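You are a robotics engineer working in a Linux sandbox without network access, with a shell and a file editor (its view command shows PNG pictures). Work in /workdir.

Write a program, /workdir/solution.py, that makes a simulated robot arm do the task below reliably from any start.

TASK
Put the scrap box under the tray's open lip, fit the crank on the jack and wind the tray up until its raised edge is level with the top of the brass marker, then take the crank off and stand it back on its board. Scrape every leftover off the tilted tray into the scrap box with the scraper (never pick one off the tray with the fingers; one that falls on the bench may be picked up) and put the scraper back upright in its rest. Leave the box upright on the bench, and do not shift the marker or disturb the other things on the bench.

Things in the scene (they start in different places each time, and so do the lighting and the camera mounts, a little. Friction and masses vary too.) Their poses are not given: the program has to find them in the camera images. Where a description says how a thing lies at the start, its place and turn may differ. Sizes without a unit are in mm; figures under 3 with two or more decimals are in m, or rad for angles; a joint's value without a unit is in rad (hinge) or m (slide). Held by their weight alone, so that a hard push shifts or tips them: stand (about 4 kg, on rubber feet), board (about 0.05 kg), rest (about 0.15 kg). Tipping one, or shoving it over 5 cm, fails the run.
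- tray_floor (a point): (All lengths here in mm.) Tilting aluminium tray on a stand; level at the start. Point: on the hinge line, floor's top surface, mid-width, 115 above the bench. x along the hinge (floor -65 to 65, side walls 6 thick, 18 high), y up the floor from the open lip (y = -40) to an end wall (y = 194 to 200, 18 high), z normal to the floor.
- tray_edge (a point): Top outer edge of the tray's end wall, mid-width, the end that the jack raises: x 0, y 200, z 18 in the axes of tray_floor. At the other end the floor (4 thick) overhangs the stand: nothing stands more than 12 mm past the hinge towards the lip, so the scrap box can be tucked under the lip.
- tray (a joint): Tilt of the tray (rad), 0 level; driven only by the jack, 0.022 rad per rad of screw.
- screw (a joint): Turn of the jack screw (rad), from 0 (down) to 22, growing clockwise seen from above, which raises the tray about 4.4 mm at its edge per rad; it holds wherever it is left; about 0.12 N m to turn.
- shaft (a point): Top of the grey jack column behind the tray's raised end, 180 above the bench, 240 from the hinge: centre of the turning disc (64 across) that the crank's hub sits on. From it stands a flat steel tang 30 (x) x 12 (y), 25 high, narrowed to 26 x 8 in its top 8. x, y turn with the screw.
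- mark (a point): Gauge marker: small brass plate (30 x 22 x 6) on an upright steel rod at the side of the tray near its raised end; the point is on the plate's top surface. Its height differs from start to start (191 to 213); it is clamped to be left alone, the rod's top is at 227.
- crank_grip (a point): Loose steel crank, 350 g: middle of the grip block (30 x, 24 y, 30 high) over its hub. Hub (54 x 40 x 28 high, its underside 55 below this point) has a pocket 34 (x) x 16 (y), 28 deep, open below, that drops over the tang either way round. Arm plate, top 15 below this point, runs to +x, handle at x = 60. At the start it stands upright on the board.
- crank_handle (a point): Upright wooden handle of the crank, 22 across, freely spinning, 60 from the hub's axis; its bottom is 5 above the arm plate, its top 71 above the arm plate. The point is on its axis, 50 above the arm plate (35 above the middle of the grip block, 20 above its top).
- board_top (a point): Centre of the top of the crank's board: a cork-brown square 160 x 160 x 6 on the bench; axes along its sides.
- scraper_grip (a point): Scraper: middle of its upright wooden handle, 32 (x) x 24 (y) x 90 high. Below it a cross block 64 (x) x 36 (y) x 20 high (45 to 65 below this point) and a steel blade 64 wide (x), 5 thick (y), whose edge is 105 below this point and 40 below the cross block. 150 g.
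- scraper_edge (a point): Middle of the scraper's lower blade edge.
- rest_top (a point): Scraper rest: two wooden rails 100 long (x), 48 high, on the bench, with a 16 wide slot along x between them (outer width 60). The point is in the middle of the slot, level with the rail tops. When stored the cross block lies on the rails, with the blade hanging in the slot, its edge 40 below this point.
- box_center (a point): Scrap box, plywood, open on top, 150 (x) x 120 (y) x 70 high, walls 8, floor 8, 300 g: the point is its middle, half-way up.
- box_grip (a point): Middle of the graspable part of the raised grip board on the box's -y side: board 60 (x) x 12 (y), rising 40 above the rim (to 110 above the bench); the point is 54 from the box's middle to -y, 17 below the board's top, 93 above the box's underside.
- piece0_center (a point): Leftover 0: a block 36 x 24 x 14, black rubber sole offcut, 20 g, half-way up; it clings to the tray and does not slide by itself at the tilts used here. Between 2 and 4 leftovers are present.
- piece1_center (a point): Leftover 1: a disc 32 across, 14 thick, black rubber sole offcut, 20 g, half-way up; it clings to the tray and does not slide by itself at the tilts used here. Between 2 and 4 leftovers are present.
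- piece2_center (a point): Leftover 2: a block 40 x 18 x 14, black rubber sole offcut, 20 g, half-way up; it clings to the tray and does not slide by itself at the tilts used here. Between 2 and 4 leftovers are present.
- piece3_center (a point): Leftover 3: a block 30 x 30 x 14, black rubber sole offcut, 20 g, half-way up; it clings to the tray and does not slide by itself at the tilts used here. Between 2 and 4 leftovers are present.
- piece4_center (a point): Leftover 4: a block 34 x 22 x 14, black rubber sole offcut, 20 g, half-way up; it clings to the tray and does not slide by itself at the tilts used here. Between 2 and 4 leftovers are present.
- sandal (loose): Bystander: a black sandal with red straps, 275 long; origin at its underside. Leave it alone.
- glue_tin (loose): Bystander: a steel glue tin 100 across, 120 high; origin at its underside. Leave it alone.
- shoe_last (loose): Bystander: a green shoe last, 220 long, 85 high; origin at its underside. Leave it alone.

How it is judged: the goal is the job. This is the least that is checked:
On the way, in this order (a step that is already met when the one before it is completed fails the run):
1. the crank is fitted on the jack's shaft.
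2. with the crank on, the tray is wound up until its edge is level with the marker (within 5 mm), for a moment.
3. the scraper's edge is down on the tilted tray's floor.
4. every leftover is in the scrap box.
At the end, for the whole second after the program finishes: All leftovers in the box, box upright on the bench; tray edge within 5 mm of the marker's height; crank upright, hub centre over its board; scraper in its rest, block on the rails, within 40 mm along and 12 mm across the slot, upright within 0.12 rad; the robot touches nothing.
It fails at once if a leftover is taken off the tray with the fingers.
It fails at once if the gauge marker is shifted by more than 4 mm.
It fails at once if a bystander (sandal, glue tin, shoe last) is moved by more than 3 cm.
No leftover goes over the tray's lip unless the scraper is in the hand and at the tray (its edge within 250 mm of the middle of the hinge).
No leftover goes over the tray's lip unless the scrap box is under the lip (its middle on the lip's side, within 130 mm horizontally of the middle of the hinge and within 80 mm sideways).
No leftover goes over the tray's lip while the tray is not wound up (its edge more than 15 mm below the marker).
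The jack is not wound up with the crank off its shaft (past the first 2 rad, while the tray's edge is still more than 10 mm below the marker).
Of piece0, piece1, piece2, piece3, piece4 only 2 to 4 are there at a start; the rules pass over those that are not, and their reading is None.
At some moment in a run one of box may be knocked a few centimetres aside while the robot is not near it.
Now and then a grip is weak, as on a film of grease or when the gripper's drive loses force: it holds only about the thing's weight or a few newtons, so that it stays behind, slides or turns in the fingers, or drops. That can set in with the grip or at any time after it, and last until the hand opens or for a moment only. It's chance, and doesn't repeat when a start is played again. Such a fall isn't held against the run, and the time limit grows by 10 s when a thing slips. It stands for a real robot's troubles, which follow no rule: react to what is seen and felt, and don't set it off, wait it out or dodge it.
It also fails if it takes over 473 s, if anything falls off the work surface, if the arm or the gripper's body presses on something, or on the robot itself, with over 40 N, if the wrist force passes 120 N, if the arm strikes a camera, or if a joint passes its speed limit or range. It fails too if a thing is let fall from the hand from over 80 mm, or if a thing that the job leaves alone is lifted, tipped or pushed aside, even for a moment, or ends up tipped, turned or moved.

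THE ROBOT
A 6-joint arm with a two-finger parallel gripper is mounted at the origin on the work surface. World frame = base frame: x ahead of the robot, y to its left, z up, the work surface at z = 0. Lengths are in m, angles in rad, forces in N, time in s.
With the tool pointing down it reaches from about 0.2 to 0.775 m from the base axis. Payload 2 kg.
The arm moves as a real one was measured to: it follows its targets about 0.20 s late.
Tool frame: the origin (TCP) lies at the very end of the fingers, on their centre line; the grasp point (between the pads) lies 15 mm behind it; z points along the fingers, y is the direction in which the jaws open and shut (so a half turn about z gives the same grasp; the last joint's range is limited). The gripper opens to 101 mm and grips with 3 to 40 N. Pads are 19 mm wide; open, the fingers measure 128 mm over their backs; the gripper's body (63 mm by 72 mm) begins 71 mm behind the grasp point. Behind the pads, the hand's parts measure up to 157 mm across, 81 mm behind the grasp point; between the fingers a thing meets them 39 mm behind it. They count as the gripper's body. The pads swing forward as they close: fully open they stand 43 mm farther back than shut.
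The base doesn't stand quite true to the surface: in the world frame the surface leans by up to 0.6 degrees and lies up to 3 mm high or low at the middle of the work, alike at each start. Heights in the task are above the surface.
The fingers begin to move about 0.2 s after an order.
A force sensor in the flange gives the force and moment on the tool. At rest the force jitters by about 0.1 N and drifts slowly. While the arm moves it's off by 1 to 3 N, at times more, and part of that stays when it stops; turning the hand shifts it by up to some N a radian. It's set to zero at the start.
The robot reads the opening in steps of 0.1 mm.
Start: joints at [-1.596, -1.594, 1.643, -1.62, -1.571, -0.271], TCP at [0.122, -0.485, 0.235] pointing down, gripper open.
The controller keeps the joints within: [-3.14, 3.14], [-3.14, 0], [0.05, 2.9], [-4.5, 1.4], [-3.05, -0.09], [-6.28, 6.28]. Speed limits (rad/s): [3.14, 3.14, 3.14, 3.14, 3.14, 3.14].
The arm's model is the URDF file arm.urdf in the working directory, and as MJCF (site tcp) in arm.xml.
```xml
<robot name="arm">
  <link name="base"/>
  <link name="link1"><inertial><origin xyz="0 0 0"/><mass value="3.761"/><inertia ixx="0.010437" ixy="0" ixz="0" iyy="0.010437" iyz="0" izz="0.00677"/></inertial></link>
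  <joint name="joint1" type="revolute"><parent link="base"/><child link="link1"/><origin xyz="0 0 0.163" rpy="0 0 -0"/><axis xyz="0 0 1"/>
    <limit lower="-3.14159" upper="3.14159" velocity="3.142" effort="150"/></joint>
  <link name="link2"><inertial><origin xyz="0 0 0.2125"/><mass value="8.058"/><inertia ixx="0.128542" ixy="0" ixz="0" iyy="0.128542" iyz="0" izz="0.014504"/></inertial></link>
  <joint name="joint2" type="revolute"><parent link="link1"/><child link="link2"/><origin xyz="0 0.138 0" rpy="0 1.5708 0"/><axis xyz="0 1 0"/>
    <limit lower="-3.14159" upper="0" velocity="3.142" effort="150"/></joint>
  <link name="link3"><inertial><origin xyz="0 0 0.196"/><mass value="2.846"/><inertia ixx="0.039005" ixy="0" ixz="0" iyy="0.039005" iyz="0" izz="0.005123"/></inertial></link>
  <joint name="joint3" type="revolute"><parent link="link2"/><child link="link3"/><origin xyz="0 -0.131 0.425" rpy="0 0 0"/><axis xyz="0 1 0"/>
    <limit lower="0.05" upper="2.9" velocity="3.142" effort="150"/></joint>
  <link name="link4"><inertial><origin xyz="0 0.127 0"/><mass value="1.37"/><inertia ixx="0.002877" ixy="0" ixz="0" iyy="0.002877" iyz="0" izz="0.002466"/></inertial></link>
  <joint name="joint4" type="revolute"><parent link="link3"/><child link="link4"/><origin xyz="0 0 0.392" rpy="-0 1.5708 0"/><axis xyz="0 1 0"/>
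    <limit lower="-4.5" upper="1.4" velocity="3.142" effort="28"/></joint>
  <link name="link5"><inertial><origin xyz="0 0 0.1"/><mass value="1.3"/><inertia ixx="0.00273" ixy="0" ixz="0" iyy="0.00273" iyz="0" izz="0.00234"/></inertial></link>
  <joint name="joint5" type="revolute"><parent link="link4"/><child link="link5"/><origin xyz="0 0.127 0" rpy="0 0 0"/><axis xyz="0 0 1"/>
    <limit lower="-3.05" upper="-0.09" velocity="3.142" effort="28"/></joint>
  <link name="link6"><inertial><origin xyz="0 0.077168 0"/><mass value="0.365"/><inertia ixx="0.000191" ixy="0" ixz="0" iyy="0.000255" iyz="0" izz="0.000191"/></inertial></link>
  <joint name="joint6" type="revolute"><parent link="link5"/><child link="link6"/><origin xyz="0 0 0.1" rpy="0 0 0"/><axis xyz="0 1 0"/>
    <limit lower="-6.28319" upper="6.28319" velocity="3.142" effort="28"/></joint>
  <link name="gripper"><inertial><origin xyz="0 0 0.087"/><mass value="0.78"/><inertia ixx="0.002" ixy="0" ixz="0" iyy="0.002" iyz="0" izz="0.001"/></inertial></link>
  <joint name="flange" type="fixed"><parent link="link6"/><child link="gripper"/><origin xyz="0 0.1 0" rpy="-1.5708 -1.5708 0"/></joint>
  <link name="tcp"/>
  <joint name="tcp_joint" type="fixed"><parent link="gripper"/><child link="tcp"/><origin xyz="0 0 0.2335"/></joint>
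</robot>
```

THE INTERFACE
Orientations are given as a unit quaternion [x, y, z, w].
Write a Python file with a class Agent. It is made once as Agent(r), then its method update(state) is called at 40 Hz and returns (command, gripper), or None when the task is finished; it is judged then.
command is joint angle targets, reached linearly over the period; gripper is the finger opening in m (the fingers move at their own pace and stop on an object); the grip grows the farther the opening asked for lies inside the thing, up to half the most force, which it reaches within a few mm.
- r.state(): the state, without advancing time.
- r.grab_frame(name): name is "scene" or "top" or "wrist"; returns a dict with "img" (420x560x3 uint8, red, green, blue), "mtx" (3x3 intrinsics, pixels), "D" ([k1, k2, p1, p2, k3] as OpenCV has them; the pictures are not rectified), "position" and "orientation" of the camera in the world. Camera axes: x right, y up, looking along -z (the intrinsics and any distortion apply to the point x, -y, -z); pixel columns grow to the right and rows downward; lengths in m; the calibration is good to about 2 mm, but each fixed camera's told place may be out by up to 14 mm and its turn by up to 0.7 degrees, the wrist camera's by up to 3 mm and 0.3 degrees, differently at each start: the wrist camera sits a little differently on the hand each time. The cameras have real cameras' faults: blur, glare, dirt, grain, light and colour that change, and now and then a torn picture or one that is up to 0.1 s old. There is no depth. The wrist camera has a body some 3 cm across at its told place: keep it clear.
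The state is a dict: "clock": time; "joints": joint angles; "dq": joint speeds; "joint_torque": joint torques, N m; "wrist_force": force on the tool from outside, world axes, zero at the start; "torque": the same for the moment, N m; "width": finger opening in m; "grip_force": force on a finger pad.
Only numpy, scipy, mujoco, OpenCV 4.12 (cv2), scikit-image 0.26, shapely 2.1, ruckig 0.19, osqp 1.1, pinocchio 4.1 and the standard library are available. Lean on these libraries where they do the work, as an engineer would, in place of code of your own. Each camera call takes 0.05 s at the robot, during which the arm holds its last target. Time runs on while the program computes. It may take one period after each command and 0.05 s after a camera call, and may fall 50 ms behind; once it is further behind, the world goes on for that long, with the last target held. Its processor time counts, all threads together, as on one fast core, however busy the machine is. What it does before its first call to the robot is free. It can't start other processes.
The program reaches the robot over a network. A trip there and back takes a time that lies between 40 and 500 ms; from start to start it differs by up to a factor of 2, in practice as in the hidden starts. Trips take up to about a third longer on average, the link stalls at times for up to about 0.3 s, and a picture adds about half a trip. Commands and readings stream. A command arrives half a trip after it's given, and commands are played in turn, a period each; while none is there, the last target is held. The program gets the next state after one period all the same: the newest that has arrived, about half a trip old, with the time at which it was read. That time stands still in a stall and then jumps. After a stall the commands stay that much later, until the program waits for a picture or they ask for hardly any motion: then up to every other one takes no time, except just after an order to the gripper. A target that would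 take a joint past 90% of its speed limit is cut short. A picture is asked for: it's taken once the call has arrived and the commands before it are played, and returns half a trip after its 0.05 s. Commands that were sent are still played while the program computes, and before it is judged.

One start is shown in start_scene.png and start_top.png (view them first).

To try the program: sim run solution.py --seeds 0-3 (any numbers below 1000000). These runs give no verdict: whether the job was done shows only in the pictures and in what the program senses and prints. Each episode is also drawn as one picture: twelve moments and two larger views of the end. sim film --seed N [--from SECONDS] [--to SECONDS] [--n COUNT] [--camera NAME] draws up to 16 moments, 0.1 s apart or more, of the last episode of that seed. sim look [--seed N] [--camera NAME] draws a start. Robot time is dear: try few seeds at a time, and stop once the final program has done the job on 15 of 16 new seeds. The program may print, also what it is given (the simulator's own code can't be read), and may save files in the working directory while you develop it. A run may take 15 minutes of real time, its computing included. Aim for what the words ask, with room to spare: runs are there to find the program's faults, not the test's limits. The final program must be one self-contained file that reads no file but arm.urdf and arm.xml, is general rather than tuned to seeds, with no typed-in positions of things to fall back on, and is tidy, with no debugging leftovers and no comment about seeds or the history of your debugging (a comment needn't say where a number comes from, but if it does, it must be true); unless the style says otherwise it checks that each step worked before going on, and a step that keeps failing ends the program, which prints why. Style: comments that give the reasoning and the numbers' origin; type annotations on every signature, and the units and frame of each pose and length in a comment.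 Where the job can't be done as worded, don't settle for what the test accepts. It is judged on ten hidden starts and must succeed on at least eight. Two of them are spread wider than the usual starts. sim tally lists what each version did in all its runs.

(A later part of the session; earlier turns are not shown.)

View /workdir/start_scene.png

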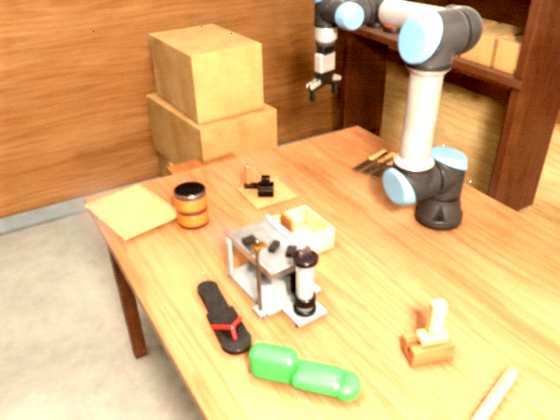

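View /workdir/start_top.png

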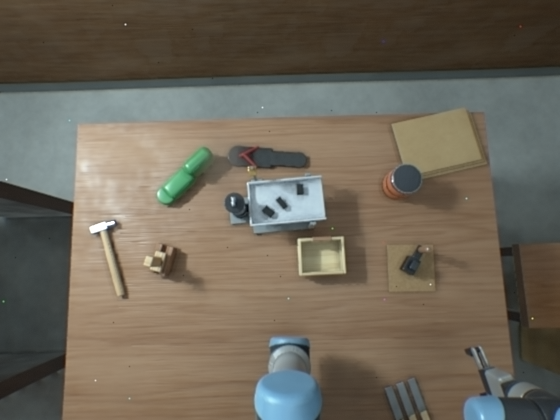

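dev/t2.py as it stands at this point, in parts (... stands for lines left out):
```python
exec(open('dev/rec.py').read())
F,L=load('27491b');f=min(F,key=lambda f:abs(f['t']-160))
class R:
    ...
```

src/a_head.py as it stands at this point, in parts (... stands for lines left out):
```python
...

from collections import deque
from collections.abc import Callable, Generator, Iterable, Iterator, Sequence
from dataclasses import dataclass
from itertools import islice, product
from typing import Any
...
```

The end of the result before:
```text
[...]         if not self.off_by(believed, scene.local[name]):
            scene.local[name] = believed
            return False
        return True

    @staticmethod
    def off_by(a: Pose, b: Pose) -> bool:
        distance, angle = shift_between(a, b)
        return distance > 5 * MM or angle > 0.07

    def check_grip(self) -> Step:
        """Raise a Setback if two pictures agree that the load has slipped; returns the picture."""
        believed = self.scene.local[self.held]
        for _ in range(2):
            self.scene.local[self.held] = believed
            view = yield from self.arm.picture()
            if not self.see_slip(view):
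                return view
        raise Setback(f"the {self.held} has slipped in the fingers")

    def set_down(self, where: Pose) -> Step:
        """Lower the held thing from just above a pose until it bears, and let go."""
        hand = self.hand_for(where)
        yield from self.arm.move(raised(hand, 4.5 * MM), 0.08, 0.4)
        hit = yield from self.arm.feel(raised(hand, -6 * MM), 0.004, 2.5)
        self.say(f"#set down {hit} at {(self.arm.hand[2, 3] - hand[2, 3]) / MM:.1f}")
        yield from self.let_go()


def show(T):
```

```bash
cd /workdir; python - <<'E'
import re
p='src/b_model.py';s=open(p).read()
s=s.replace('''    "tin": [''','''    "leftover": [block(-17, 17, -12, 12, 0, 14)],  # a typical one
    "tin": [''')
open(p,'w').write(s)

p='src/c_vision.py';s=open(p).read()
s=s.replace('''(0, 0, 62)]) * MM,
''','''(0, 0, 62)]) * MM,
    "leftover": np.array([(-6, 0, 10), (6, 0, 10)]) * MM,
''').replace("grey parts of the metal things","grey or black parts of things").replace("1 if a metal thing's faces are where","1 if a thing's grey parts are where")
s=s.replace('''    def darkness(self, views: Sequence[View], grid: Array) -> Array:
        """How much darker (0 to 1) than its surroundings each point of a 2 mm grid (m, world) is.

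        The mean over the views that see it, so that glare or the hand's shadow in one counts for
        little; NaN if none does.
        """
        maps = []
''','''    def dark_patches(self, views: Sequence[View], plane: Pose, area: Sequence[float]) -> list[Pose]:
        """Dark patches of a leftover's size in an area (x0, x1, y0, y1; m) of a plane.

        Their poses are in the plane's frame, x along their length. Darkness is the mean over the
        views that see a point, so that glare or the hand's shadow in one counts for little.
        """
        flat = level_grid(np.arange(*area[:2], 2 * MM), np.arange(*area[2:], 2 * MM), MM)
        grid, total, counts = apply(plane, flat), 0.0, 0
''')
a=s.index("            maps.append(np.where(seen");
s=s[:a]+'''            total, counts = total + seen * (1 - (light + 1) / (floor + 1)), counts + seen
        # On the tray, shadows measured up to 0.2 and leftovers 0.3 to 0.7; none is under 14 mm wide.
        dark = (total / np.maximum(counts, 1) > 0.23).astype(np.uint8)
        count, labels = cv2.connectedComponents(cv2.morphologyEx(dark, cv2.MORPH_OPEN, np.ones((6, 6), np.uint8)))
        patches = []
        for label in range(1, count):
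            centre, (a, b), degrees = cv2.minAreaRect(flat[labels == label][:, :2].astype(np.float32))
            patches.append(pose((*centre, 0), (0, 0, np.radians(degrees + (90 if a < b else 0)))))
        return patches


'''
open(p,'w').write(s)

p='src/d_arm.py';s=open(p).read()
a=s.index("    def close_on");b=s.index("    def picture")
s=s[:a]+'''    def fingers_at_rest(self) -> Step:
        """Wait until the fingers read as shut to their target or stopped on something (3 s at most)."""
        recent: deque[float] = deque(maxlen=14)  # longer than a stall of the link
        for _ in range(120):
            yield from self.tick()
            recent.append(self.state["width"])
            stopped = self.state["grip_force"] > 0.5 or recent[-1] < self.opening + MM
            if stopped and len(recent) == recent.maxlen and np.ptp(recent) < 0.3 * MM:
                return

    def close_on(self, width: float, slack: float) -> Step:
        """Grip something width (m) thick, give or take slack (m); returns whether it was there."""
        self.opening = max(0.0, width - slack - 9 * MM)  # well past where the grip has its full force
        yield from self.fingers_at_rest()
        if abs(self.state["width"] - width) > slack:
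            return False
        self.held_width = self.state["width"]
        return True

'''+s[b:]
open(p,'w').write(s)

p='src/e_hand.py';s=open(p).read()
s=re.sub(r'\n *self\.say\(f"#.*','',s)
s=s[:s.index("def show(T)")]
s=s.replace('''    "box": [pose()],
''','')
s=s.replace('''    width: float  # m, the thing's thickness between the pads
''','''    width: float  # m, the thing's thickness between the pads
    slack: float = 3 * MM  # how far the opening may differ from that
''')
s=s.replace('''slanted_grips((0, 0, 100), (24, 32))],
}''','''slanted_grips((0, 0, 100), (24, 32))],
    # Only ever from the bench; they are 18 to 32 mm across. Slanted to reach under the lip.
    "leftover": [[replace(grip_at((0, 0, z), 30, quarters, tilt), slack=14 * MM)
                  for quarters in range(4) for tilt in tilts] for z, tilts in ((17, (0,)), (20, (-0.5, 0.5)))],
}''')
s=s.replace("                del scene.local[name]\n","")
s=s.replace('''                support = self.search(views, name, area, [last_known, self.picked_from])
''','''                below = [raised(last_known, -drop) for drop in np.arange(0, 0.06, 0.008)]
                self.search(views, name, area, [*below, self.picked_from])
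''')
s=s.replace('''                return views
        raise Failure(f"the {name} is nowhere''','''                return views
            self.say(f"the {name} is not where it was expected")
        raise Failure(f"the {name} is nowhere''')
s=s.replace('''    # ------------------------------------------------------------------------ gripping
''','''    def box_has_stayed(self, view: View, ratio: float = 1.3) -> bool:
        """Whether a picture leaves the box where it is believed to be; if not, the belief moves.

        Only part of the box shows from close by, so another place counts only if its support is
        ratio times as high and it is farther off than a fit that has caught the wrong side of a wall.
        """
        scene, box = self.scene, self.scene.world("box")
        there = scene.choose([view], [{"box": box}], {"box": (0.002, 0.002, 0, 0, 0, 0.02)})
        elsewhere = self.search([view], "box", square_about(box[:3, 3], 0.06), [box])
        if elsewhere > ratio * there and np.linalg.norm(scene.world("box")[:2, 3] - box[:2, 3]) > 10 * MM:
            return False
        scene.put("box", box)
        return True

    # ------------------------------------------------------------------------ gripping
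''')
s=s.replace('''        spots = sorted(product((0.45, 0.39), np.arange(-3, 4) * 0.07), key=lambda spot: -clearance(
            {"tin": pose((*spot, 0))}, others) + 0.01 * abs(spot[1]))  # the tin stands in for any load
''','''        # Spots (m, world) between the stand and the robot; the tin's shape serves to test for room.
        spots = sorted(product((0.45, 0.39), np.arange(-3, 4) * 0.07),
                       key=lambda spot: 0.01 * abs(spot[1]) - clearance({"tin": pose((*spot, 0))}, others))
''')
s=s.replace('''        yield from arm.open(grip.opening)
        yield from arm.move(hand, 0.1, 0.5)
        if not (yield from arm.close_on(grip.width)):''','''        yield from arm.open(grip.opening)
        if what == "box" and not self.box_has_stayed((yield from arm.picture())):
            raise Setback("the box moved while the hand was on its way")
        yield from arm.move(hand, 0.1, 0.5)
        if not (yield from arm.close_on(grip.width, grip.slack)):''')
a=s.index("    def see_slip")
s=s[:a]+'''    def see_load(self, view: View) -> str:
        """What a picture shows of the held thing: "firm", "slipped" (the belief moves) or "unseen".

        Between flat pads it can only slide in their plane and turn about the line between them.
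        """
        scene, name = self.scene, self.held
        believed, pads = scene.local[name], pose((0, 0, -15 * MM))
        # The fit's freedoms are in the thing's axes, and the jaws may shut along its x.
        order = [0, 1, 2, 3, 4, 5] if abs(believed[1, 1]) > 0.7 else [1, 0, 2, 4, 3, 5]
        free = {name: np.array(IN_FINGERS)[order]}
        there = scene.choose([view], [{name: believed}], free)
        near = scene.local[name]
        starts = [{name: pads @ pose((0, 0, z * MM), (0, a, 0)) @ inv(pads) @ inv(self.grip.hand)}
                  for z in range(-10, 41, 5) for a in np.arange(-9, 10) * 0.09]
        elsewhere = scene.choose([view], starts, free, 5)
        if elsewhere < 1.1 * there:
            scene.local[name] = near
        distance, angle = shift_between(believed, scene.local[name])
        unseen = max(there, elsewhere) < 0.6 * SEEN
        if unseen or (distance < 6 * MM and angle < 0.07):  # a firm grip reads within 4.5 mm and 0.03
            scene.local[name] = believed
            return "unseen" if unseen else "firm"
        return "slipped"

    def check_grip(self) -> Step:
        """Raise a Setback unless one of two pictures shows the load firm; returns that picture."""
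        believed = self.scene.local[self.held]
        for _ in range(2):
            self.scene.local[self.held] = believed
            view = yield from self.arm.picture()
            if self.see_load(view) == "firm":
                return view
        raise Setback(f"the {self.held} has slipped in the fingers")

    def lift(self, height: float) -> Step:
        """Raise the load by less (m) than the grip is deep, and check that it has come along."""
        yield from self.arm.move(raised(self.arm.hand, height), 0.08, 0.4)
        yield from self.check_grip()

    def set_down(self, where: Pose) -> Step:
        """Lower the held thing from just above a pose until it bears, and let go."""
        hand = self.hand_for(where)
        yield from self.arm.move(raised(hand, 4.5 * MM), 0.08, 0.4)
        yield from self.arm.feel(raised(hand, -6 * MM), 0.004, 2.5)
        yield from self.let_go()


'''
open(p,'w').write(s)
E
sed -i 's/from dataclasses import dataclass/from dataclasses import dataclass, replace/' src/a_head.py
cat > src/f_job.py <<'E'
# ---------------------------------------------------------------------------- the job

HINGE = pose((0, 0, 115 * MM))  # the level tray in the stand's frame
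SHAFT = pose((0, 240 * MM, 180 * MM))  # in the stand's frame
TRAY_EDGE = np.array([0, 200, 18]) * MM  # in the tray's frame
TILT_PER_TURN = 0.022  # rad of tray per rad of screw
CRANK_RADIUS = 60 * MM
HANDLE_GRIP = grip_at((60, 0, 92), 22)  # the fingertips pass 9 mm above the grip block
IN_SLOT = pose((0, 0, 8 * MM))  # the stored scraper in the rest's frame
# The box under the lip, in the stand's frame: 6 mm clear of the stand, which reaches y = -12 mm.
BOX_PLACE = pose((0, -78 * MM, 0))
# The middle of the blade's edge (m, tray's frame).
SIDE_LANE = 29 * MM  # x: its end passes 4 mm from a side wall, and the two side lanes overlap
STROKE_START = 187 * MM  # y: its back 4.5 mm from the end wall
STROKE_PAUSE = 42 * MM  # y: the box is in view, and two leftovers in a row are still short of the lip
STROKE_END = -36 * MM  # y: still on the floor, with no room left in front of it
HOVER = 20 * MM  # z: over the 14 mm leftovers, yet so low that a slipping scraper stays in the fingers
MOST_STROKES = 8
LAST_STROKE_AT = 415.0  # s: leaves time for the stroke and for putting the scraper away within 473


class Job(Handler):
    """The task's steps. Each can be begun again from wherever a setback has left things."""

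    def __init__(self, arm: Arm) -> None:
        super().__init__(arm)
        self.overview_views: list[View] = []
        self.crank_home: Pose | None = None  # where it stood on its board
        self.lanes = [SIDE_LANE, -SIDE_LANE]  # m, tray's x: strokes still to be made
        self.aimed_at: list[Array] = []  # m, tray's frame: dark patches that a stroke was aimed at
        self.strokes = 0
        self.blade_felt = False  # whether the floor has been touched with this grip
        self.alarm_ratio = 1.3  # see box_has_stayed

    def run(self) -> Step:
        for step in (self.survey, self.measure_stand, self.place_box, self.raise_tray,
                     self.stow_crank, self.clear_tray, self.gather_strays):
            yield from self.persist(step)
            self.say(f"{step.__name__.replace('_', ' ')}: done")
        yield from self.arm.settle()

    # ------------------------------------------------------------------------ setbacks

    def persist(self, step: Callable[[], Step]) -> Step:
        """Carry out a step, putting things in order and starting over after each setback."""
        for attempt in range(6):
            try:
                if attempt:
                    yield from self.recover()
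                return (yield from step())
            except Setback as setback:
                self.say(f"setback: {setback}")
        raise Failure(f"'{step.__name__.replace('_', ' ')}' went wrong six times")

    def recover(self) -> Step:
        """Deal with whatever is in the hand. A weak grip may stay weak, so it is never trusted again."""
        arm, scene, name = self.arm, self.scene, self.held
        arm.held_width = None
        if name is None:
            if arm.opening < HANDLE_GRIP.width:
                yield from self.let_go()
            return
        yield from arm.wait(0.5)
        yield from arm.fingers_at_rest()
        if arm.state["width"] < arm.opening + 3 * MM:
            self.say(f"the {name} has left the fingers")
            yield from self.let_go()
            if shift_between(self.picked_from, scene.world(name))[0] < 0.06:  # likely never came along
                scene.put(name, self.picked_from)
            else:
                self.lost.add(name)
            return
        arm.held_width = arm.state["width"]
        if name in ("box", "leftover") or self.see_load((yield from arm.picture())) == "unseen":
            return (yield from self.lay_down())
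        where = scene.world(name, arm.hand)
        distance, angle = shift_between(self.picked_from, where)
        if distance < 10 * MM and angle < 0.12:  # it has stayed behind
            yield from self.let_go()
        elif name == "scraper" and self.is_over_tray(12 * MM):
            yield from self.regrip_on_tray()
        else:
            yield from self.put_away()

    def lay_down(self) -> Step:
        """Lower a load that hangs in some unknown way onto the bench."""
        arm, name = self.arm, self.held
        if self.scene.world(name, arm.hand)[2, 3] > 0.06:
            yield from self.go_aside()
        where = self.scene.world(name, arm.hand)[:3, 3]
        yield from arm.feel(raised(arm.hand, self.bench_height(where) - where[2]), 0.012, 4.0)
        yield from self.let_go()
        if name != "box":
            self.lost.add(name)

    # ------------------------------------------------------------------------ measuring

    def survey(self) -> Step:
        self.overview_views = yield from self.overview()
        self.find_all(self.overview_views)

    def find_all(self, views: Sequence[View]) -> None:
        """Find everything roughly: the plainest things first, so that they rule out their places."""
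        scene = self.scene = Scene()
        if (last := scene.green_thing(views)) is not None:
            scene.put("last", last)
        for layout in ({"stand": pose(), "tray": HINGE, "base": pose()}, {"box": pose()}, {"tin": pose()},
                       {"crank": pose((0, 0, 6 * MM))}, {"rest": pose(), "scraper": IN_SLOT}):
            name, *parts = layout
            places = scene.candidates(views, [layout], pose(), WORK_AREA, 10)
            for part in parts:
                scene.put(part, layout[part], name)
            free = {name: ON_BENCH} | ({"scraper": ALONG_SLOT} if name == "rest" else {})
            starts = [layout | {name: place[name]} for place in places]
            if not starts or scene.choose(views, starts, free) < 0.8 * SEEN:  # less, from this far off
                raise Setback(f"the {name} was not found")
        scene.put("scraper", scene.world("scraper"))
        scene.put("tang", SHAFT, "stand")

    def stand_view(self, side: int, pitch: float, y: float = 0.19, distance: float = 0.29) -> Step:
        """A picture over the tray at y (m, stand's frame), from side quarter turns past its +x side."""
        stand = self.scene.world("stand")
        point = apply(stand, (0.03, y, 0.19))
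        return (yield from self.look(point, distance, yaw_of(stand) + side * np.pi / 2, pitch))

    def measure_stand(self) -> Step:
        """Measure stand, tang and marker from four sides, which also shows how the camera sits."""
        scene, views = self.scene, []
        for side, pitch in ((1, 0.3), (2, 0.3), (3, 0.3), (4, 0.0)):  # leaning out would be out of reach
            views.append((yield from self.stand_view(side, pitch)))
        stand = scene.fit(views + self.overview_views, {"stand": STAND_FREE, "mount": MOUNT_FREE},
                          also=["tray", "tang"])
        turns = [{"tang": SHAFT @ pose(rotvec=(0, 0, a))} for a in np.arange(-15, 15) * np.pi / 30]
        tang = scene.choose(views, turns, {"tang": (0, 0, 0, 0, 0, 0.1)}, 3)
        # The plate (mm, stand's frame) is just outside a side wall, at a height between 191 and 213.
        scene.put("marker", pose(), "stand")
        starts = [{"marker": pose(np.array([x, 175, z]) * MM)} for x in (87, -87) for z in range(186, 220, 3)]
        marker = scene.choose(views, starts, {"marker": (0.004, 0.004, 0.004, 0, 0, 0)}, 5)
        x, y, z = scene.local["marker"][:3, 3]
        scene.put("marker_rod", pose((x + np.sign(x) * 5 * MM, y, 0)), "stand")
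        if min(stand, tang, marker) < SEEN:
            raise Setback("the stand, its tang or the marker does not show clearly")
        self.say(f"the marker is {z / MM:.1f} mm high")

    # ------------------------------------------------------------------------ carrying

    def asides(self, hand: Pose) -> list[list[Pose]]:
        """For a load at a tool pose over the stand: pairs of poses beside it, low and at that height.

        Loads cross the bench low and rise only there, so that a dropped one has not far to fall
        and is unlikely to hit the tray.
        """
        stand, load = self.scene.world("stand"), self.scene.world(self.held, hand)[:3, 3]
        robots_side, along = np.sign(inv(stand)[0, 3]), apply(inv(stand), load)[1]
        pairs = []
        for x, y in product((0.17, 0.22), (0, -0.07, 0.07, -0.14)):  # m, stand's frame
            low = pose(apply(stand, (robots_side * x, along + y, 0.03)) - load) @ hand
            pairs.append([low, raised(low, max(0.0, hand[2, 3] - low[2, 3]))])
        still, width = self.scene.standing(), self.arm.held_width or self.arm.opening
        return [pair for pair in pairs
                if all(self.gap(p, width, still) > 18 * MM and self.arm.reaches(p) for p in pair)][:3]

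    def bring_over(self, hand: Pose) -> Step:
        """Carry the load from the bench to a tool pose over the stand."""
        yield from self.travel([*([*pair, hand] for pair in self.asides(hand)), [hand]])

    def go_aside(self) -> Step:
        """Carry the load from over the stand to low beside it."""
        if pairs := self.asides(self.arm.hand):
            yield from self.travel([[low] for low, _ in pairs])

    def homes(self) -> tuple[list[Pose], float]:
        """The poses in which the held tool may be put away, and the height (m) to arrive above them."""
        if self.held == "crank":
            homes, above = [self.crank_home @ pose(rotvec=(0, 0, k * np.pi / 4)) for k in range(8)], 24 * MM
        else:
            homes, above = [self.scene.world("rest") @ IN_SLOT @ turn for turn in (pose(), HALF_TURN)], 62 * MM
        still = self.scene.standing()
        homes = [home for home in homes if self.arm.reaches(self.hand_for(home))
                 and self.gap(raised(self.hand_for(home), above), self.grip.opening, still) > 8 * MM]
        if not homes:
            raise Failure(f"there is no room to put the {self.held} away")
        return sorted(homes, key=lambda home: self.spin_to(self.hand_for(home))), above

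    def put_away(self) -> Step:
        """Stand the held crank on its board, or the held scraper in its rest."""
        arm, scene, name = self.arm, self.scene, self.held
        if clearance({name: scene.world(name, arm.hand)}, scene.standing()) < 3 * MM:
            yield from arm.move(raised(arm.hand, 45 * MM), 0.06, 0.3)  # off the tang, out of the slot
        if scene.world(name, arm.hand)[2, 3] > 0.11:
            yield from self.go_aside()
        homes, above = self.homes()
        yield from self.travel([[raised(self.hand_for(home), above)] for home in homes[:3]])
        home = min(homes, key=lambda h: self.spin_to(self.hand_for(h)))
        # The slot clears the blade by 5.5 mm either way, hence steps of 6 mm across it.
        for across in (0, 6 * MM, -6 * MM):
            place = home @ pose((0, across, 0))
            if self.see_load((yield from arm.picture())) == "slipped":
                yield from arm.move(raised(self.hand_for(place), above), 0.1, 0.4)
            if name == "scraper":
                yield from arm.move(raised(self.hand_for(place), 46 * MM), 0.08, 0.4)
                if (yield from arm.feel(raised(self.hand_for(place), 33 * MM), 0.008, 3.0)):
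                    self.say("the blade met a rail")
                    yield from arm.move(raised(self.hand_for(place), 52 * MM), 0.08, 0.4)
                    continue
            return (yield from self.set_down(place))
        yield from self.lay_down()
        raise Setback("the blade did not find the slot")

    def fetch(self, name: str) -> Step:
        """Grip a located tool the way it is worked with, standing it up first if it lies over."""
        for _ in range(3):
            yield from self.take(name)
            if any(self.grip is grip for grip in GRIPS[name][0]):
                return
            yield from self.put_away()
            yield from self.locate(name)
        raise Failure(f"the {name} would not stand up")

    # ------------------------------------------------------------------------ box

    def place_box(self) -> Step:
        """Slide the box in under the lip from the side, unless it is there."""
        scene, lift = self.scene, 15 * MM  # clears the crank's board, and passes under the tilted lip
        place = scene.world("stand") @ BOX_PLACE
        for _ in range(4):
            yield from self.locate("box")
            off = inv(place) @ scene.world("box")
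            # Farther in is as good, since the stand stops it; a turn counts by how far it moves the ends.
            if max(abs(off[0, 3]), -off[1, 3], abs(yaw_of(off)) * 75 * MM) < 5 * MM:
                return
            yield from self.take("box")
            yield from self.lift(lift)
            inside = self.hand_for(raised(place, lift))
            entries = [(0, -8), (-70, -12), (0, -45), (-120, -12), (-50, -45), (-170, -12)]  # mm from there
            yield from self.travel([[self.hand_for(place @ pose((x * MM, y * MM, lift))), inside]
                                    for x, y in entries])
            yield from self.set_down(place)
        raise Failure("the box would not stay under the lip")

    # ------------------------------------------------------------------------ crank

    def crank_is_fitted(self) -> bool:
        off = inv(self.scene.world("stand") @ SHAFT) @ self.scene.world("crank")
        return bool(np.linalg.norm(off[:3, 3]) < 7 * MM and lean_of(off) < 0.1)

    def fit_crank(self) -> Step:
        """Lower the located crank's pocket over the tang, feeling a little way around if need be."""
        arm, scene = self.arm, self.scene
        yield from self.fetch("crank")
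        tang = min((scene.world("tang") @ turn for turn in (pose(), HALF_TURN)),
                   key=lambda seat: self.spin_to(self.hand_for(seat)))
        yield from self.lift(16 * MM)
        yield from self.bring_over(raised(self.hand_for(tang), 45 * MM))
        # The pocket clears the tang's tip by 4 mm and its shoulder by 2 mm, hence steps of 2.5 mm.
        for x, y in ((0, 0), (2.5, 0), (-2.5, 0), (0, 2.5), (0, -2.5)):
            yield from self.check_grip()
            seat = tang @ pose((x * MM, y * MM, 0))
            yield from arm.move(raised(self.hand_for(seat), 29 * MM), 0.08, 0.4)
            if not (yield from arm.feel(raised(self.hand_for(seat), 11 * MM), 0.008, 4.5)):
                return (yield from self.set_down(seat))
            self.say("the hub met the tang")
            yield from arm.move(raised(self.hand_for(seat), 36 * MM), 0.05, 0.4)
        raise Setback("the pocket did not find the tang")

    def see_crank_on_shaft(self, views: Sequence[View]) -> bool:
        """Look for the crank at any turn, seated or riding on the tang; otherwise it is lost."""
        scene, believed = self.scene, self.scene.world("crank")
        shaft = scene.world("stand") @ SHAFT
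        starts = [{"crank": shaft @ pose((0, 0, z), (0, 0, a))}
                  for a in np.arange(90) * np.pi / 45 for z in (0, 20 * MM)]
        if scene.choose(views, starts, {"crank": (0.003, 0.003, 0.003, 0, 0, 0.1)}, 6) < SEEN:
            scene.put("crank", believed)
            self.lost.add("crank")
            return False
        return self.crank_is_fitted()

    def shortfall(self) -> float:
        """How far (m) the tray's edge is below the marker's top."""
        return self.scene.local["marker"][2, 3] - apply(self.scene.local["tray"], TRAY_EDGE)[2]

    def measure_tilt(self, views: Sequence[View]) -> None:
        tilts = [{"tray": HINGE @ pose(rotvec=(a, 0, 0))} for a in np.arange(0, 0.5, 0.008)]
        if self.scene.choose(views, tilts, {"tray": (0, 0, 0, 0.02, 0, 0)}, 5) < SEEN:
            raise Setback("the tray's tilt does not show clearly")
        self.say(f"the tray's edge is {-self.shortfall() / MM:+.1f} mm from the marker's height")

    def wind(self) -> Step:
        """Lead the handle round the shaft by the turn that the tray's edge still needs."""
        arm, scene = self.arm, self.scene
        rise = scene.local["marker"][2, 3] - HINGE[2, 3]
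        tilt = np.arcsin(rise / np.linalg.norm(TRAY_EDGE)) - np.arctan2(TRAY_EDGE[2], TRAY_EDGE[1])
        turn = (tilt - turn_of(scene.local["tray"])[0]) / TILT_PER_TURN  # rad, clockwise
        turn += np.sign(turn) * 0.14  # the pocket's play: a 30 x 12 mm tang turns that far in 16 mm
        shaft, start = scene.world("stand") @ SHAFT, scene.world("crank") @ HANDLE_GRIP.hand
        yield from self.close_at(start, HANDLE_GRIP, "crank's handle")
        # The hand keeps its heading, since the handle spins; so the force sensor keeps its offset.
        rest, (x, y, z) = arm.state["wrist_force"], apply(inv(shaft), start[:3, 3])
        scene.local["tray"] = HINGE @ pose(rotvec=(tilt, 0, 0))  # until it is measured
        for share in progress(1.2 / abs(turn), 1.5 / abs(turn)):
            # Over the first radian, centre the hub in its play and ease off the disc: the pads swing
            # forward as they shut, which presses the crank down.
            eased, angle = min(1.0, share * abs(turn)), np.arctan2(y, x) - share * turn
            radius = np.hypot(x, y) + eased * (CRANK_RADIUS - np.hypot(x, y))
            hand = start.copy()
            hand[:3, 3] = apply(shaft, (radius * np.cos(angle), radius * np.sin(angle), z + eased * 0.6 * MM))
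            scene.put("crank", shaft @ pose(rotvec=(0, 0, angle)))
            yield from arm.tick(hand)
            if np.linalg.norm((arm.state["wrist_force"] - rest)[:2]) > 14:  # winding takes about 4 N
                raise Setback("the crank jams")
        yield from arm.wait(0.4)
        yield from self.let_go()

    def raise_tray(self) -> Step:
        """Fit the crank and wind until the pictures show the edge level with the marker."""
        scene = self.scene
        for _ in range(6):
            if "crank" in self.lost or not self.crank_is_fitted():
                yield from self.locate("crank")
                if self.crank_home is None:
                    self.crank_home = scene.world("crank")
                if not self.crank_is_fitted():
                    yield from self.fit_crank()
            if turn_of(scene.local["tray"])[0] < 0.02:  # not yet wound: only the crank needs a look
                crank = scene.world("crank")
                views = [(yield from self.look(apply(crank, (0.02, 0, 0.05)), 0.28, yaw_of(crank)))]
            else:
                views = [(yield from self.stand_view(2, 0.3, 0.18, 0.33)),
                         (yield from self.stand_view(3, 0.3, 0.18, 0.33))]
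                self.measure_tilt(views)
            if not self.see_crank_on_shaft(views):
                self.say("the crank is not seated on the shaft")
                continue
            heading = yaw_of(inv(scene.world("stand")) @ scene.world("crank"))
            scene.local["tang"] = SHAFT @ pose(rotvec=(0, 0, heading))  # to within the pocket's play
            if abs(self.shortfall()) < 2 * MM:  # leaves 3 of the 5 mm for errors of measurement
                return
            yield from self.wind()
        raise Failure("the tray's edge would not come level with the marker")

    def stow_crank(self) -> Step:
        """Lift the crank off and stand it where it stood on its board."""
        arm = self.arm
        for _ in range(4):
            yield from self.locate("crank")
            off = inv(self.crank_home) @ self.scene.world("crank")
            if np.linalg.norm(off[:3, 3]) < 20 * MM and lean_of(off) < 0.1:
                return
            fitted = self.crank_is_fitted()
            yield from self.take("crank")
            if fitted:
                if (yield from arm.feel(raised(arm.hand, 16 * MM), 0.02, 15.0)):
                    raise Setback("the crank sticks on the tang")
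                yield from self.check_grip()
                yield from arm.move(raised(arm.hand, 28 * MM), 0.08, 0.4)
            yield from self.put_away()
        raise Failure("the crank would not stand on its board")

    # ------------------------------------------------------------------------ scraper

    def locate_scraper(self) -> Step:
        """Measure the scraper and, if it is in or near it, the rest; returns whether it is stored."""
        scene, rest = self.scene, self.scene.world("rest")
        views = yield from self.locate("scraper")
        if np.linalg.norm(scene.world("scraper")[:2, 3] - rest[:2, 3]) < 0.12:
            beneath = scene.world("scraper") @ inv(IN_SLOT)
            hints = [rest] + [beneath @ pose((x * MM, 0, 0)) for x in range(-12, 13, 6)]
            self.search(views, "rest", square_about(rest[:3, 3], 0.03), hints)
        off = inv(scene.world("rest") @ IN_SLOT) @ scene.world("scraper")
        return bool(np.all(np.abs(off[:3, 3]) < np.array([25, 8, 6]) * MM) and lean_of(off) < 0.08)

    def blade(self) -> Array:
        """Where the held scraper's edge is (m, tray's frame)."""
        return apply(inv(self.scene.world("tray")), self.scene.world("scraper", self.arm.hand)[:3, 3])

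    def is_over_tray(self, height: float) -> bool:
        """Whether the blade's edge is over the tray's floor, by less than height (m)."""
        x, y, z = self.blade()
        return bool(abs(x) < 50 * MM and -42 * MM < y < 194 * MM and -15 * MM < z < height)

    def blade_at(self, x: float, y: float, z: float) -> Pose:
        """Tool pose that holds the blade square to the tray, its edge at x, y, z (m, tray's frame).

        The camera goes on the tray's -x side: it sits off centre, and sees more of the box from there.
        """
        place = self.scene.world("tray") @ pose((x, y, z))
        hands = [self.hand_for(place @ turn) for turn in (pose(), HALF_TURN)]
        return min(hands, key=lambda hand: hand[:3, 0] @ place[:3, 0])

    def regrip_on_tray(self) -> Step:
        """Stand the slipped scraper on the floor, ease the fingers round it and grip it afresh."""
        arm, (x, y, _) = self.arm, self.blade()
        x = np.clip(x, -SIDE_LANE, SIDE_LANE)
        yield from arm.move(self.blade_at(x, y, -2 * MM), 0.015, 0.2)
        yield from arm.open(self.grip.width + 9 * MM)
        self.scene.put("scraper", inv(self.grip.hand), "hand")
        self.blade_felt = False
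        yield from arm.move(self.blade_at(x, y, 0), 0.08, 0.4)
        if not (yield from arm.close_on(self.grip.width, self.grip.slack)):
            raise Setback("the scraper could not be gripped afresh")
        yield from arm.move(self.blade_at(x, y, HOVER), 0.08, 0.4)
        yield from self.check_grip()

    def touch_floor(self, x: float, y: float) -> Step:
        """Set the blade lightly on the floor at x, y (m, tray's frame).

        The contact also tells how far the blade stands out of the fingers, so later contacts with
        the same grip can start nearer and go slower.
        """
        arm, scene = self.arm, self.scene
        start, speed = (2 * MM, 0.002) if self.blade_felt else (5 * MM, 0.003)
        yield from arm.move(self.blade_at(x, y, start), 0.06, 0.4)
        if not (yield from arm.feel(self.blade_at(x, y, -7 * MM), speed, 2.0, rest_on=True)):
            raise Setback("the blade does not meet the tray's floor")
        scene.local["scraper"] = scene.local["scraper"] @ pose((0, 0, -self.blade()[2]))
        self.blade_felt = True

    def push(self, x: float, y: float) -> Step:
        """Slide the blade along the floor to x, y (m, tray's frame). Leftovers take under 1 N each."""
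        if (yield from self.arm.feel(self.blade_at(x, y, 0), 0.05, 20.0)):
            yield from self.arm.move(self.arm.hand @ pose((0, 0, -HOVER)), 0.08, 0.4)
            raise Setback("the blade is held up on the tray")

    def stroke(self, lane: float) -> Step:
        """Scrape down one lane (m, tray's x); returns a picture from its end, or None if cut short."""
        arm = self.arm
        if self.is_over_tray(2 * HOVER):
            yield from arm.move(self.blade_at(lane, STROKE_START, HOVER), 0.25, 0.6)
        else:
            yield from self.bring_over(self.blade_at(lane, STROKE_START, 35 * MM))
        yield from self.check_grip()
        yield from self.touch_floor(lane, STROKE_START)
        yield from self.push(lane, STROKE_PAUSE)
        # The box may have been knocked, so it is checked just before the leftovers reach the lip.
        box = self.scene.world("box")
        for _ in range(2):
            self.scene.put("box", box)
            if placed := self.box_has_stayed((yield from self.check_grip()), self.alarm_ratio):
                yield from self.push(lane, STROKE_END)
                yield from arm.move(self.blade_at(lane, -10 * MM, MM), 0.08, 0.4)  # back from the brink
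                break
        yield from arm.move(self.blade_at(lane, self.blade()[1], HOVER), 0.08, 0.4)
        view = yield from self.check_grip()
        return view if placed else None

    def aim_next_stroke(self, views: Sequence[View]) -> None:
        """Add a stroke through the highest leftover that the pictures show on the tray, if any."""
        floor = (-54 * MM, 55 * MM, -36 * MM, 182 * MM)  # without the walls' dark feet
        spots = [patch[:3, 3] for patch in self.scene.dark_patches(views, self.scene.world("tray"), floor)]
        # What the blade has been through without moving it is a shadow.
        spots = [s for s in spots if all(np.linalg.norm(s - old) > 6 * MM for old in self.aimed_at)]
        if spots:
            self.say(f"{len(spots)} leftover(s) still on the tray")
            self.aimed_at.append(max(spots, key=lambda spot: spot[1]))
            self.lanes.append(float(np.clip(self.aimed_at[-1][0], -SIDE_LANE, SIDE_LANE)))

    def stroke_is_due(self) -> bool:
        return bool(self.lanes) and self.strokes < MOST_STROKES and self.arm.state["clock"] < LAST_STROKE_AT

    def scrape(self) -> Step:
        """Sweep the whole floor in two lanes, since glare can hide a leftover, then wherever one shows."""
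        while self.stroke_is_due():
            if (view := (yield from self.stroke(self.lanes[0]))) is None:
                self.say("the box seems to have been knocked out of place")
                self.alarm_ratio *= 1.4  # if it was not, the same sight must not stop the work again
                return
            self.strokes += 1
            del self.lanes[0]
            if not self.lanes:  # a second picture shows what the scraper hid in the first
                yield from self.arm.move(self.blade_at(0, 0.12, HOVER), 0.25, 0.6)
                self.aim_next_stroke([view, (yield from self.check_grip())])

    def tray_views(self) -> Step:
        """Two pictures that show the tray, the box and the bench around it."""
        return [(yield from self.stand_view(2, 0.0, 0.1, 0.33)), (yield from self.stand_view(2, 0.0, -0.06, 0.33))]

    def clear_tray(self) -> Step:
        """Scrape until the tray shows empty, with the scraper back in its rest."""
        for _ in range(6):
            if self.stroke_is_due() and not self.held:
                yield from self.place_box()
                yield from self.locate_scraper()
                yield from self.fetch("scraper")
                self.blade_felt = False
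                yield from self.lift(22 * MM)
                yield from self.arm.move(raised(self.arm.hand, 36 * MM), 0.1, 0.4)
            if self.held:
                yield from self.scrape()
                yield from self.put_away()
            if self.stroke_is_due():
                continue
            if not (yield from self.locate_scraper()):
                yield from self.take("scraper")
                yield from self.put_away()
                continue
            if self.lanes:
                break
            self.last_views = yield from self.tray_views()
            self.measure_tilt(self.last_views)
            self.aim_next_stroke(self.last_views)
            if not self.lanes:
                return
        raise Failure("the tray would not come clean, or the scraper would not stay in its rest")

    def gather_strays(self) -> Step:
        """Put any leftover that has missed the box into it, and check the finished job."""
        scene, stand = self.scene, self.scene.world("stand")
        for _ in range(5):
            scene.local.pop("leftover", None)
            self.lost.discard("leftover")
            views, self.last_views = self.last_views or (yield from self.tray_views()), []
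            box = scene.world("box")
            if self.search(views, "box", square_about(box[:3, 3], 0.07), [box]) < 0.8 * SEEN:
                raise Setback("the box does not show upright by the lip")
            for patch in scene.dark_patches(views, stand, (-0.16, 0.16, -0.24, -0.014)):
                scene.put("leftover", stand @ patch)
                if scene.greyness(views, "leftover") > 0.75:  # shadows on the wood stay brown
                    break
            else:
                if abs(self.shortfall()) > 4 * MM:
                    raise Failure("the tray has not stayed level with the marker")
                return
            self.say("a leftover lies on the bench")
            yield from self.take("leftover")
            # Let go of with its underside 50 mm above the box's floor, clear of the lip and the grip board.
            drops = [self.hand_for(scene.world("box") @ pose((0, -10 * MM, 58 * MM), (0, 0, k * np.pi / 2)))
                     for k in range(4)]
            yield from self.travel([[drop] for drop in sorted(drops, key=self.spin_to)])
            yield from self.arm.settle()
            yield from self.let_go()
        raise Failure("a leftover on the bench would not be picked up")


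E
python - <<'E'
p='/workdir/src/f_job.py';s=open(p).read()
s=s.replace("        self.crank_home: Pose | None","        self.last_views: list[View] = []  # of tray and box, if nothing has been touched since\n        self.crank_home: Pose | None")
open(p,'w').write(s)
p='/workdir/src/c_vision.py';s=open(p).read()
s=s.replace("STAND_FREE =","ALONG_SLOT = (0.01, 0.002, 0, 0, 0, 0.03)\nSTAND_FREE =")
open(p,'w').write(s)
E
cat >> dev/tail.py <<'E'


def show(T):
    return np.round(np.r_[T[:3, 3] * 1e3, np.degrees(turn_of(T))], 1).tolist()
_S = []
_choose = Scene.choose
def _c(s, *a, **k):
    r = _choose(s, *a, **k); _S.append(round(r, 2)); return r
Scene.choose = _c
def _wrap(name, fmt):
    f = getattr(Job, name)
    def g(s, *a, **k):
        del _S[:]; pre = dict(s.scene.local)
        r = f(s, *a, **k); s.say('#' + name + ' ' + str(_S) + ' ' + fmt(s, a, r, pre)); return r
    setattr(Job, name, g)
_wrap('search', lambda s, a, r, pre: f"{a[1]} {show(s.scene.world(a[1]))}")
_wrap('find_all', lambda s, a, r, pre: str({n: show(s.scene.world(n))[:2] for n in ('stand', 'box', 'crank', 'rest', 'tin')}))
_wrap('see_load', lambda s, a, r, pre: f"{s.held} {r} " + (str(show(inv(pre[s.held]) @ s.scene.local[s.held])) if r != 'firm' else ''))
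_wrap('see_crank_on_shaft', lambda s, a, r, pre: f"{r} {show(inv(s.scene.world('stand') @ SHAFT) @ s.scene.world('crank'))}")
_bhs = Job.box_has_stayed
def _b(s, *a):
    box = s.scene.world('box'); there = _choose(s.scene, [a[0]], [{"box": box}], {"box": (0.002, 0.002, 0, 0, 0, 0.02)}); s.scene.put('box', box)
    r = _bhs(s, *a); s.say(f'#stayed {r} there {there:.2f}'); return r
Job.box_has_stayed = _b
E
sh dev/build.sh; cat > dev/t2.py <<'E'
exec(open('dev/rec.py').read())
class A: state={'clock':0}
for k in ('27491b','a52330','5891d5','4dfd5d'):
  F,L=load(k);j=Job(A());j.gripped={'box'}
  for i,f in enumerate(F):
    A.state['clock']=f['t']
    if f['t']>100 and f['width']>.09 and 'tray' in f['local']:
        sc=j.scene=scene_of(f['after']);st=sc.world('stand')
        if 'hand' in sc.parent.values(): sc=scene_of(f)
        R=[]
        for p in sc.dark_patches([f['view']],st,(-0.16, 0.16, -0.24, -0.014)):
            sc.put('leftover',st@p);R.append((np.round(p[:2,3]*1e3).tolist(),round(sc.greyness([f['view']],'leftover'),2)))
        if R:print(k,round(f['t']),R)
E
python dev/t2.py; time sh dev/go.sh 6 7 8; cat dev/log_{6,7,8}.txt | cut -c1-170
```

```text
27491b 110 [([156.0, -104.0], 0.22)]
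27491b 142 [([156.0, -19.0], 0.26)]
a52330 238 [([-80.0, -145.0], 0.29)]
a52330 241 [([-80.0, -145.0], 0.3)]
a52330 243 [([-80.0, -145.0], 0.3)]
4dfd5d 112 [([152.0, -59.0], 0.39)]
4dfd5d 131 [([-152.0, -19.0], 0.29)]
4dfd5d 143 [([-155.0, -18.0], 0.28)]
4dfd5d 155 [([-154.0, -18.0], 0.3)]
4dfd5d 167 [([-155.0, -18.0], 0.29)]
seed 6: ran (214.3 s, 19.81 s of it while the program computed)
  peaks (forces smoothed over 0.04 s; joint_speed as a share of its limit): {'wrist_N': 24.14, 'joint_speed': 0.59}
  printed:
    REC dev/rec/858342.pkl
    [  9.6 s] #find_all [0.52, 0.46, 0.47, 0.47, 0.44] {'stand': [598.9, -125.2], 'box': [382.4, -121.4], 'crank': [404.3, -373.7], 'rest': [503.7, 332.9], 'tin': [725.2,
    [  9.6 s] survey: done
    [ 27.2 s] the marker is 213.1 mm high
    [ 27.2 s] measure stand: done
    [ 30.0 s] #search [0.49, 0.49] box [382.0, -75.3, 3.2, 0.0, 0.0, 93.3]
    [ 32.4 s] #search [0.38, 0.37] box [383.5, -74.6, 2.9, 0.0, 0.0, 92.7]
    [ 32.4 s] #stayed True there 0.38
    [ 35.9 s] #see_load [0.48, 0.48] box firm 
    [ 45.8 s] #search [0.45, 0.45] box [592.6, -203.1, 2.3, 0.0, 0.0, -1.9]
    [ 45.8 s] place box: done
    [ 51.0 s] #search [0.53, 0.52] crank [402.7, -372.4, 8.6, -0.0, -0.0, -101.7]
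    [ 55.7 s] #see_load [0.45, 0.45] crank firm 
    [ 62.3 s] #see_load [0.45, 0.45] crank firm 
    [ 73.4 s] #see_crank_on_shaft [0.43] True [-0.3, 0.2, 0.2, 0.0, 0.0, 180.0]
    [ 99.8 s] the tray's edge is -0.5 mm from the marker's height
    [ 99.8 s] #see_crank_on_shaft [0.48] True [0.3, -0.1, 0.4, -0.0, 0.0, 158.4]
    [ 99.8 s] raise tray: done
    [105.3 s] #search [0.5, 0.5] crank [607.6, 114.2, 180.9, 0.0, 0.0, 156.2]
    [111.2 s] #see_load [0.47, 0.49] crank firm 
    [118.2 s] #see_load [0.52, 0.53] crank firm 
    [128.2 s] #search [0.5, 0.49] crank [402.4, -372.6, 10.2, 0.0, 0.0, 167.3]
    [128.2 s] stow crank: done
    [131.0 s] #search [0.45, 0.44] box [592.6, -203.2, 2.3, 0.0, 0.0, -2.4]
    [136.3 s] #search [0.48, 0.48] scraper [507.4, 332.7, 8.0, 0.0, 0.0, 164.8]
    [136.3 s] #search [0.46, 0.46] rest [501.5, 333.8, 0.0, 0.0, 0.0, 162.0]
    [141.2 s] #see_load [0.4, 0.41] scraper firm 
    [148.0 s] #see_load [0.43, 0.43] scraper firm 
    [160.0 s] #see_load [0.25, 0.25] scraper firm 
    [160.0 s] #search [0.42, 0.42] box [592.8, -204.2, 2.3, 0.0, 0.0, -2.7]
    [160.0 s] #stayed True there 0.42
    [165.2 s] #see_load [0.33, 0.35] scraper firm 
    [167.8 s] #see_load [0.48, 0.48] scraper firm 
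    [178.6 s] #see_load [0.32, 0.33] scraper firm 
    [178.6 s] #search [0.51, 0.51] box [592.3, -204.1, 2.3, 0.0, 0.0, -2.5]
    [178.6 s] #stayed True there 0.50
    [183.9 s] #see_load [0.39, 0.4] scraper firm 
    [186.1 s] #see_load [0.45, 0.44] scraper firm 
    [194.1 s] #see_load [0.42, 0.42] scraper firm 
    [207.5 s] #search [0.5, 0.5] scraper [501.3, 334.7, 8.0, 0.0, 0.0, 163.1]
    [207.5 s] #search [0.43, 0.44] rest [502.9, 333.8, 0.0, 0.0, 0.0, 163.1]
    [212.2 s] the tray's edge is -1.9 mm from the marker's height
    [212.2 s] clear tray: done
    [212.2 s] #search [0.53, 0.52] box [592.3, -203.5, 2.3, 0.0, 0.0, -2.5]
    [212.2 s] gather strays: done
seed 6 drawn, picture: /workdir/pics/film_26_6.png
1 run
seed 7: ran (263.12 s, 20.96 s of it while the program computed)
  peaks (forces smoothed over 0.04 s; joint_speed as a share of its limit): {'wrist_N': 56.95, 'joint_speed': 0.6}
  printed:
    REC dev/rec/d4787c.pkl
    [ 10.5 s] #find_all [0.51, 0.46, 0.44, 0.51, 0.47] {'stand': [571.5, -11.4], 'box': [390.5, 26.9], 'crank': [409.0, -384.4], 'rest': [482.6, 364.2], 'tin': [690.3, -4
    [ 10.5 s] survey: done
    [ 28.8 s] the marker is 197.2 mm high
    [ 28.8 s] measure stand: done
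    [ 31.7 s] #search [0.57, 0.57] box [332.3, 46.7, 2.5, 0.0, 0.0, 89.3]
    [ 34.4 s] #search [0.39, 0.39] box [332.9, 46.5, 2.7, 0.0, 0.0, 89.1]
    [ 34.4 s] #stayed True there 0.39
    [ 38.5 s] #see_load [0.5, 0.5] box firm 
    [ 49.4 s] #search [0.56, 0.55] box [562.2, -88.4, 2.4, 0.0, 0.0, -4.8]
    [ 49.4 s] place box: done
    [ 55.2 s] #search [0.57, 0.57] crank [407.6, -381.6, 7.2, 0.0, 0.0, 110.0]
    [ 60.5 s] #see_load [0.51, 0.52] crank firm 
    [ 67.5 s] #see_load [0.46, 0.46] crank firm 
    [ 79.8 s] #see_crank_on_shaft [0.49] True [0.3, -0.4, 0.0, 0.0, 0.0, -179.7]
    [104.3 s] the tray's edge is -0.6 mm from the marker's height
    [104.3 s] #see_crank_on_shaft [0.58] True [-0.4, 0.2, 0.5, 0.0, -0.0, 29.7]
    [104.3 s] raise tray: done
    [110.0 s] #search [0.47, 0.47] crank [590.1, 228.7, 180.3, 0.0, 0.0, 25.2]
    [116.9 s] #see_load [0.41, 0.45] crank firm 
    [125.3 s] #see_load [0.44, 0.51] crank firm 
    [135.9 s] #search [0.58, 0.58] crank [408.0, -382.0, 7.7, 0.0, 0.0, 19.8]
    [135.9 s] stow crank: done
    [139.1 s] #search [0.52, 0.51] box [562.9, -88.9, 2.4, 0.0, 0.0, -5.6]
    [144.8 s] #search [0.52, 0.51] scraper [487.1, 366.8, 7.5, 0.0, 0.0, 171.5]
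    [144.8 s] #search [0.33, 0.32] rest [491.0, 362.5, -0.5, 0.0, 0.0, 173.4]
    [150.5 s] #see_load [0.52, 0.52] scraper firm 
    [159.1 s] #see_load [0.46, 0.46] scraper firm 
    [172.5 s] #see_load [0.37, 0.37] scraper firm 
    [172.5 s] #search [0.36, 0.36] box [562.6, -89.2, 2.4, 0.0, 0.0, -5.4]
    [172.5 s] #stayed True there 0.36
    [178.4 s] #see_load [0.44, 0.43] scraper firm 
    [181.3 s] #see_load [0.46, 0.47] scraper firm 
    [193.0 s] #see_load [0.44, 0.45] scraper firm 
    [193.0 s] #search [0.38, 0.37] box [561.9, -89.6, 2.4, 0.0, 0.0, -5.2]
    [193.0 s] #stayed True there 0.38
    [199.0 s] #see_load [0.45, 0.46] scraper firm 
    [201.6 s] #see_load [0.43, 0.44] scraper firm 
    [209.4 s] #see_load [0.5, 0.5] scraper firm 
    [224.2 s] #search [0.5, 0.5] scraper [490.8, 363.2, 7.5, 0.0, 0.0, 173.8]
    [224.2 s] #search [0.4, 0.4] rest [484.8, 365.5, -0.5, 0.0, 0.0, 171.8]
    [229.3 s] the tray's edge is -1.6 mm from the marker's height
    [229.3 s] clear tray: done
    [229.3 s] #search [0.55, 0.55] box [562.9, -88.8, 2.4, 0.0, 0.0, -5.4]
    [229.3 s] a leftover lies on the bench
    [234.7 s] setback: the fingers did not close on the leftover
    [239.9 s] #search [0.55, 0.55] box [562.9, -88.8, 2.4, 0.0, 0.0, -5.4]
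    [239.9 s] a leftover lies on the bench
    [245.2 s] setback: the fingers did not close on the leftover
    [250.5 s] #search [0.55, 0.55] box [562.9, -88.8, 2.4, 0.0, 0.0, -5.3]
    [250.5 s] a leftover lies on the bench
    [255.9 s] setback: the fingers did not close on the leftover
    [261.1 s] #search [0.55, 0.55] box [562.9, -88.8, 2.4, 0.0, 0.0, -5.4]
    [261.1 s] gather strays: done
seed 7 drawn, picture: /workdir/pics/film_28_7.png
1 run
seed 8: ran (261.78 s, 24.3 s of it while the program computed)
  peaks (forces smoothed over 0.04 s; joint_speed as a share of its limit): {'wrist_N': 35.29, 'joint_speed': 0.59}
  printed:
    REC dev/rec/7e85f9.pkl
    [ 10.8 s] #find_all [0.58, 0.55, 0.5, 0.55, 0.48] {'stand': [603.7, -69.3], 'box': [395.4, -20.3], 'crank': [389.5, 324.9], 'rest': [386.8, -317.9], 'tin': [710.2, -3
    [ 10.8 s] survey: done
    [ 31.5 s] the marker is 210.1 mm high
    [ 31.5 s] measure stand: done
    [ 34.8 s] #search [0.59, 0.59] box [417.6, 18.4, 2.1, 0.0, 0.0, 92.2]
    [ 37.4 s] #search [0.53, 0.53] box [416.9, 18.1, 1.7, 0.0, 0.0, 92.3]
    [ 37.4 s] #stayed True there 0.53
    [ 41.9 s] #see_load [0.53, 0.53] box firm 
    [ 55.4 s] #search [0.41, 0.42] box [608.1, -147.7, 2.0, 0.0, 0.0, 3.8]
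    [ 55.4 s] place box: done
    [ 62.0 s] #search [0.55, 0.55] crank [390.3, 326.3, 7.3, 0.0, 0.0, 26.0]
    [ 67.6 s] #see_load [0.34, 0.57] crank slipped [-3.6, -0.2, -18.0, -0.0, 2.8, -0.0]
    [ 69.3 s] #see_load [0.33, 0.55] crank slipped [-3.7, -0.1, -17.2, -0.0, 3.0, 0.0]
    [ 69.3 s] setback: the crank has slipped in the fingers
    [ 71.8 s] #see_load [0.56, 0.56] crank firm 
    [ 79.5 s] #search [0.55, 0.55] crank [387.3, 324.9, 6.9, 0.0, 0.0, 25.6]
    [ 85.1 s] #see_load [0.52, 0.52] crank firm 
    [ 90.7 s] #see_load [0.54, 0.54] crank firm 
    [103.1 s] #see_crank_on_shaft [0.51] True [-0.6, 0.0, 0.5, -0.0, 0.0, -0.4]
    [131.9 s] the tray's edge is +0.4 mm from the marker's height
    [131.9 s] #see_crank_on_shaft [0.59] True [-0.7, -0.5, 0.9, -0.0, 0.0, 22.8]
    [131.9 s] raise tray: done
    [137.7 s] #search [0.5, 0.5] crank [581.5, 169.9, 180.5, 0.0, 0.0, 27.8]
    [144.8 s] #see_load [0.49, 0.49] crank firm 
    [151.2 s] #see_load [0.51, 0.51] crank firm 
    [162.2 s] #search [0.6, 0.6] crank [390.7, 326.2, 6.7, 0.0, 0.0, 26.7]
    [162.2 s] stow crank: done
    [165.9 s] #search [0.48, 0.47] box [608.3, -147.1, 2.0, 0.0, 0.0, 3.5]
    [171.8 s] #search [0.52, 0.52] scraper [388.6, -317.6, 12.3, 0.0, 0.0, 168.9]
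    [171.8 s] #search [0.41, 0.41] rest [386.4, -317.9, 4.3, 0.0, 0.0, 168.5]
    [177.4 s] #see_load [0.44, 0.44] scraper firm 
    [185.4 s] #see_load [0.51, 0.51] scraper firm 
    [198.0 s] #see_load [0.37, 0.38] scraper firm 
    [198.0 s] #search [0.39, 0.39] box [607.0, -147.4, 2.0, 0.0, 0.0, 4.5]
    [198.0 s] #stayed True there 0.39
    [203.9 s] #see_load [0.4, 0.42] scraper firm 
    [206.8 s] #see_load [0.47, 0.47] scraper firm 
    [218.7 s] #see_load [0.52, 0.47] scraper slipped [0.7, -0.3, -6.0, 0.1, 1.2, 0.0]
    [220.2 s] #see_load [0.53, 0.48] scraper firm 
    [220.2 s] #search [0.42, 0.42] box [606.2, -148.7, 2.0, 0.0, 0.0, 4.5]
    [220.2 s] #stayed True there 0.41
    [225.9 s] #see_load [0.47, 0.45] scraper slipped [0.8, -0.4, -6.0, 0.2, 1.1, 0.0]
    [227.6 s] #see_load [0.47, 0.47] scraper firm 
    [230.2 s] #see_load [0.45, 0.43] scraper firm 
    [237.7 s] #see_load [0.49, 0.5] scraper firm 
    [254.0 s] #search [0.45, 0.45] scraper [384.9, -316.1, 12.3, 0.0, 0.0, 168.4]
    [254.0 s] #search [0.46, 0.46] rest [385.9, -317.8, 4.3, 0.0, 0.0, 168.5]
    [259.4 s] the tray's edge is -0.3 mm from the marker's height
    [259.4 s] clear tray: done
    [259.4 s] #search [0.55, 0.56] box [606.8, -147.6, 2.0, 0.0, 0.0, 4.4]
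    [259.4 s] gather strays: done
seed 8 drawn, picture: /workdir/pics/film_27_8.png
1 run

real	6m26.797s
user	0m0.159s
sys	0m0.071s
```

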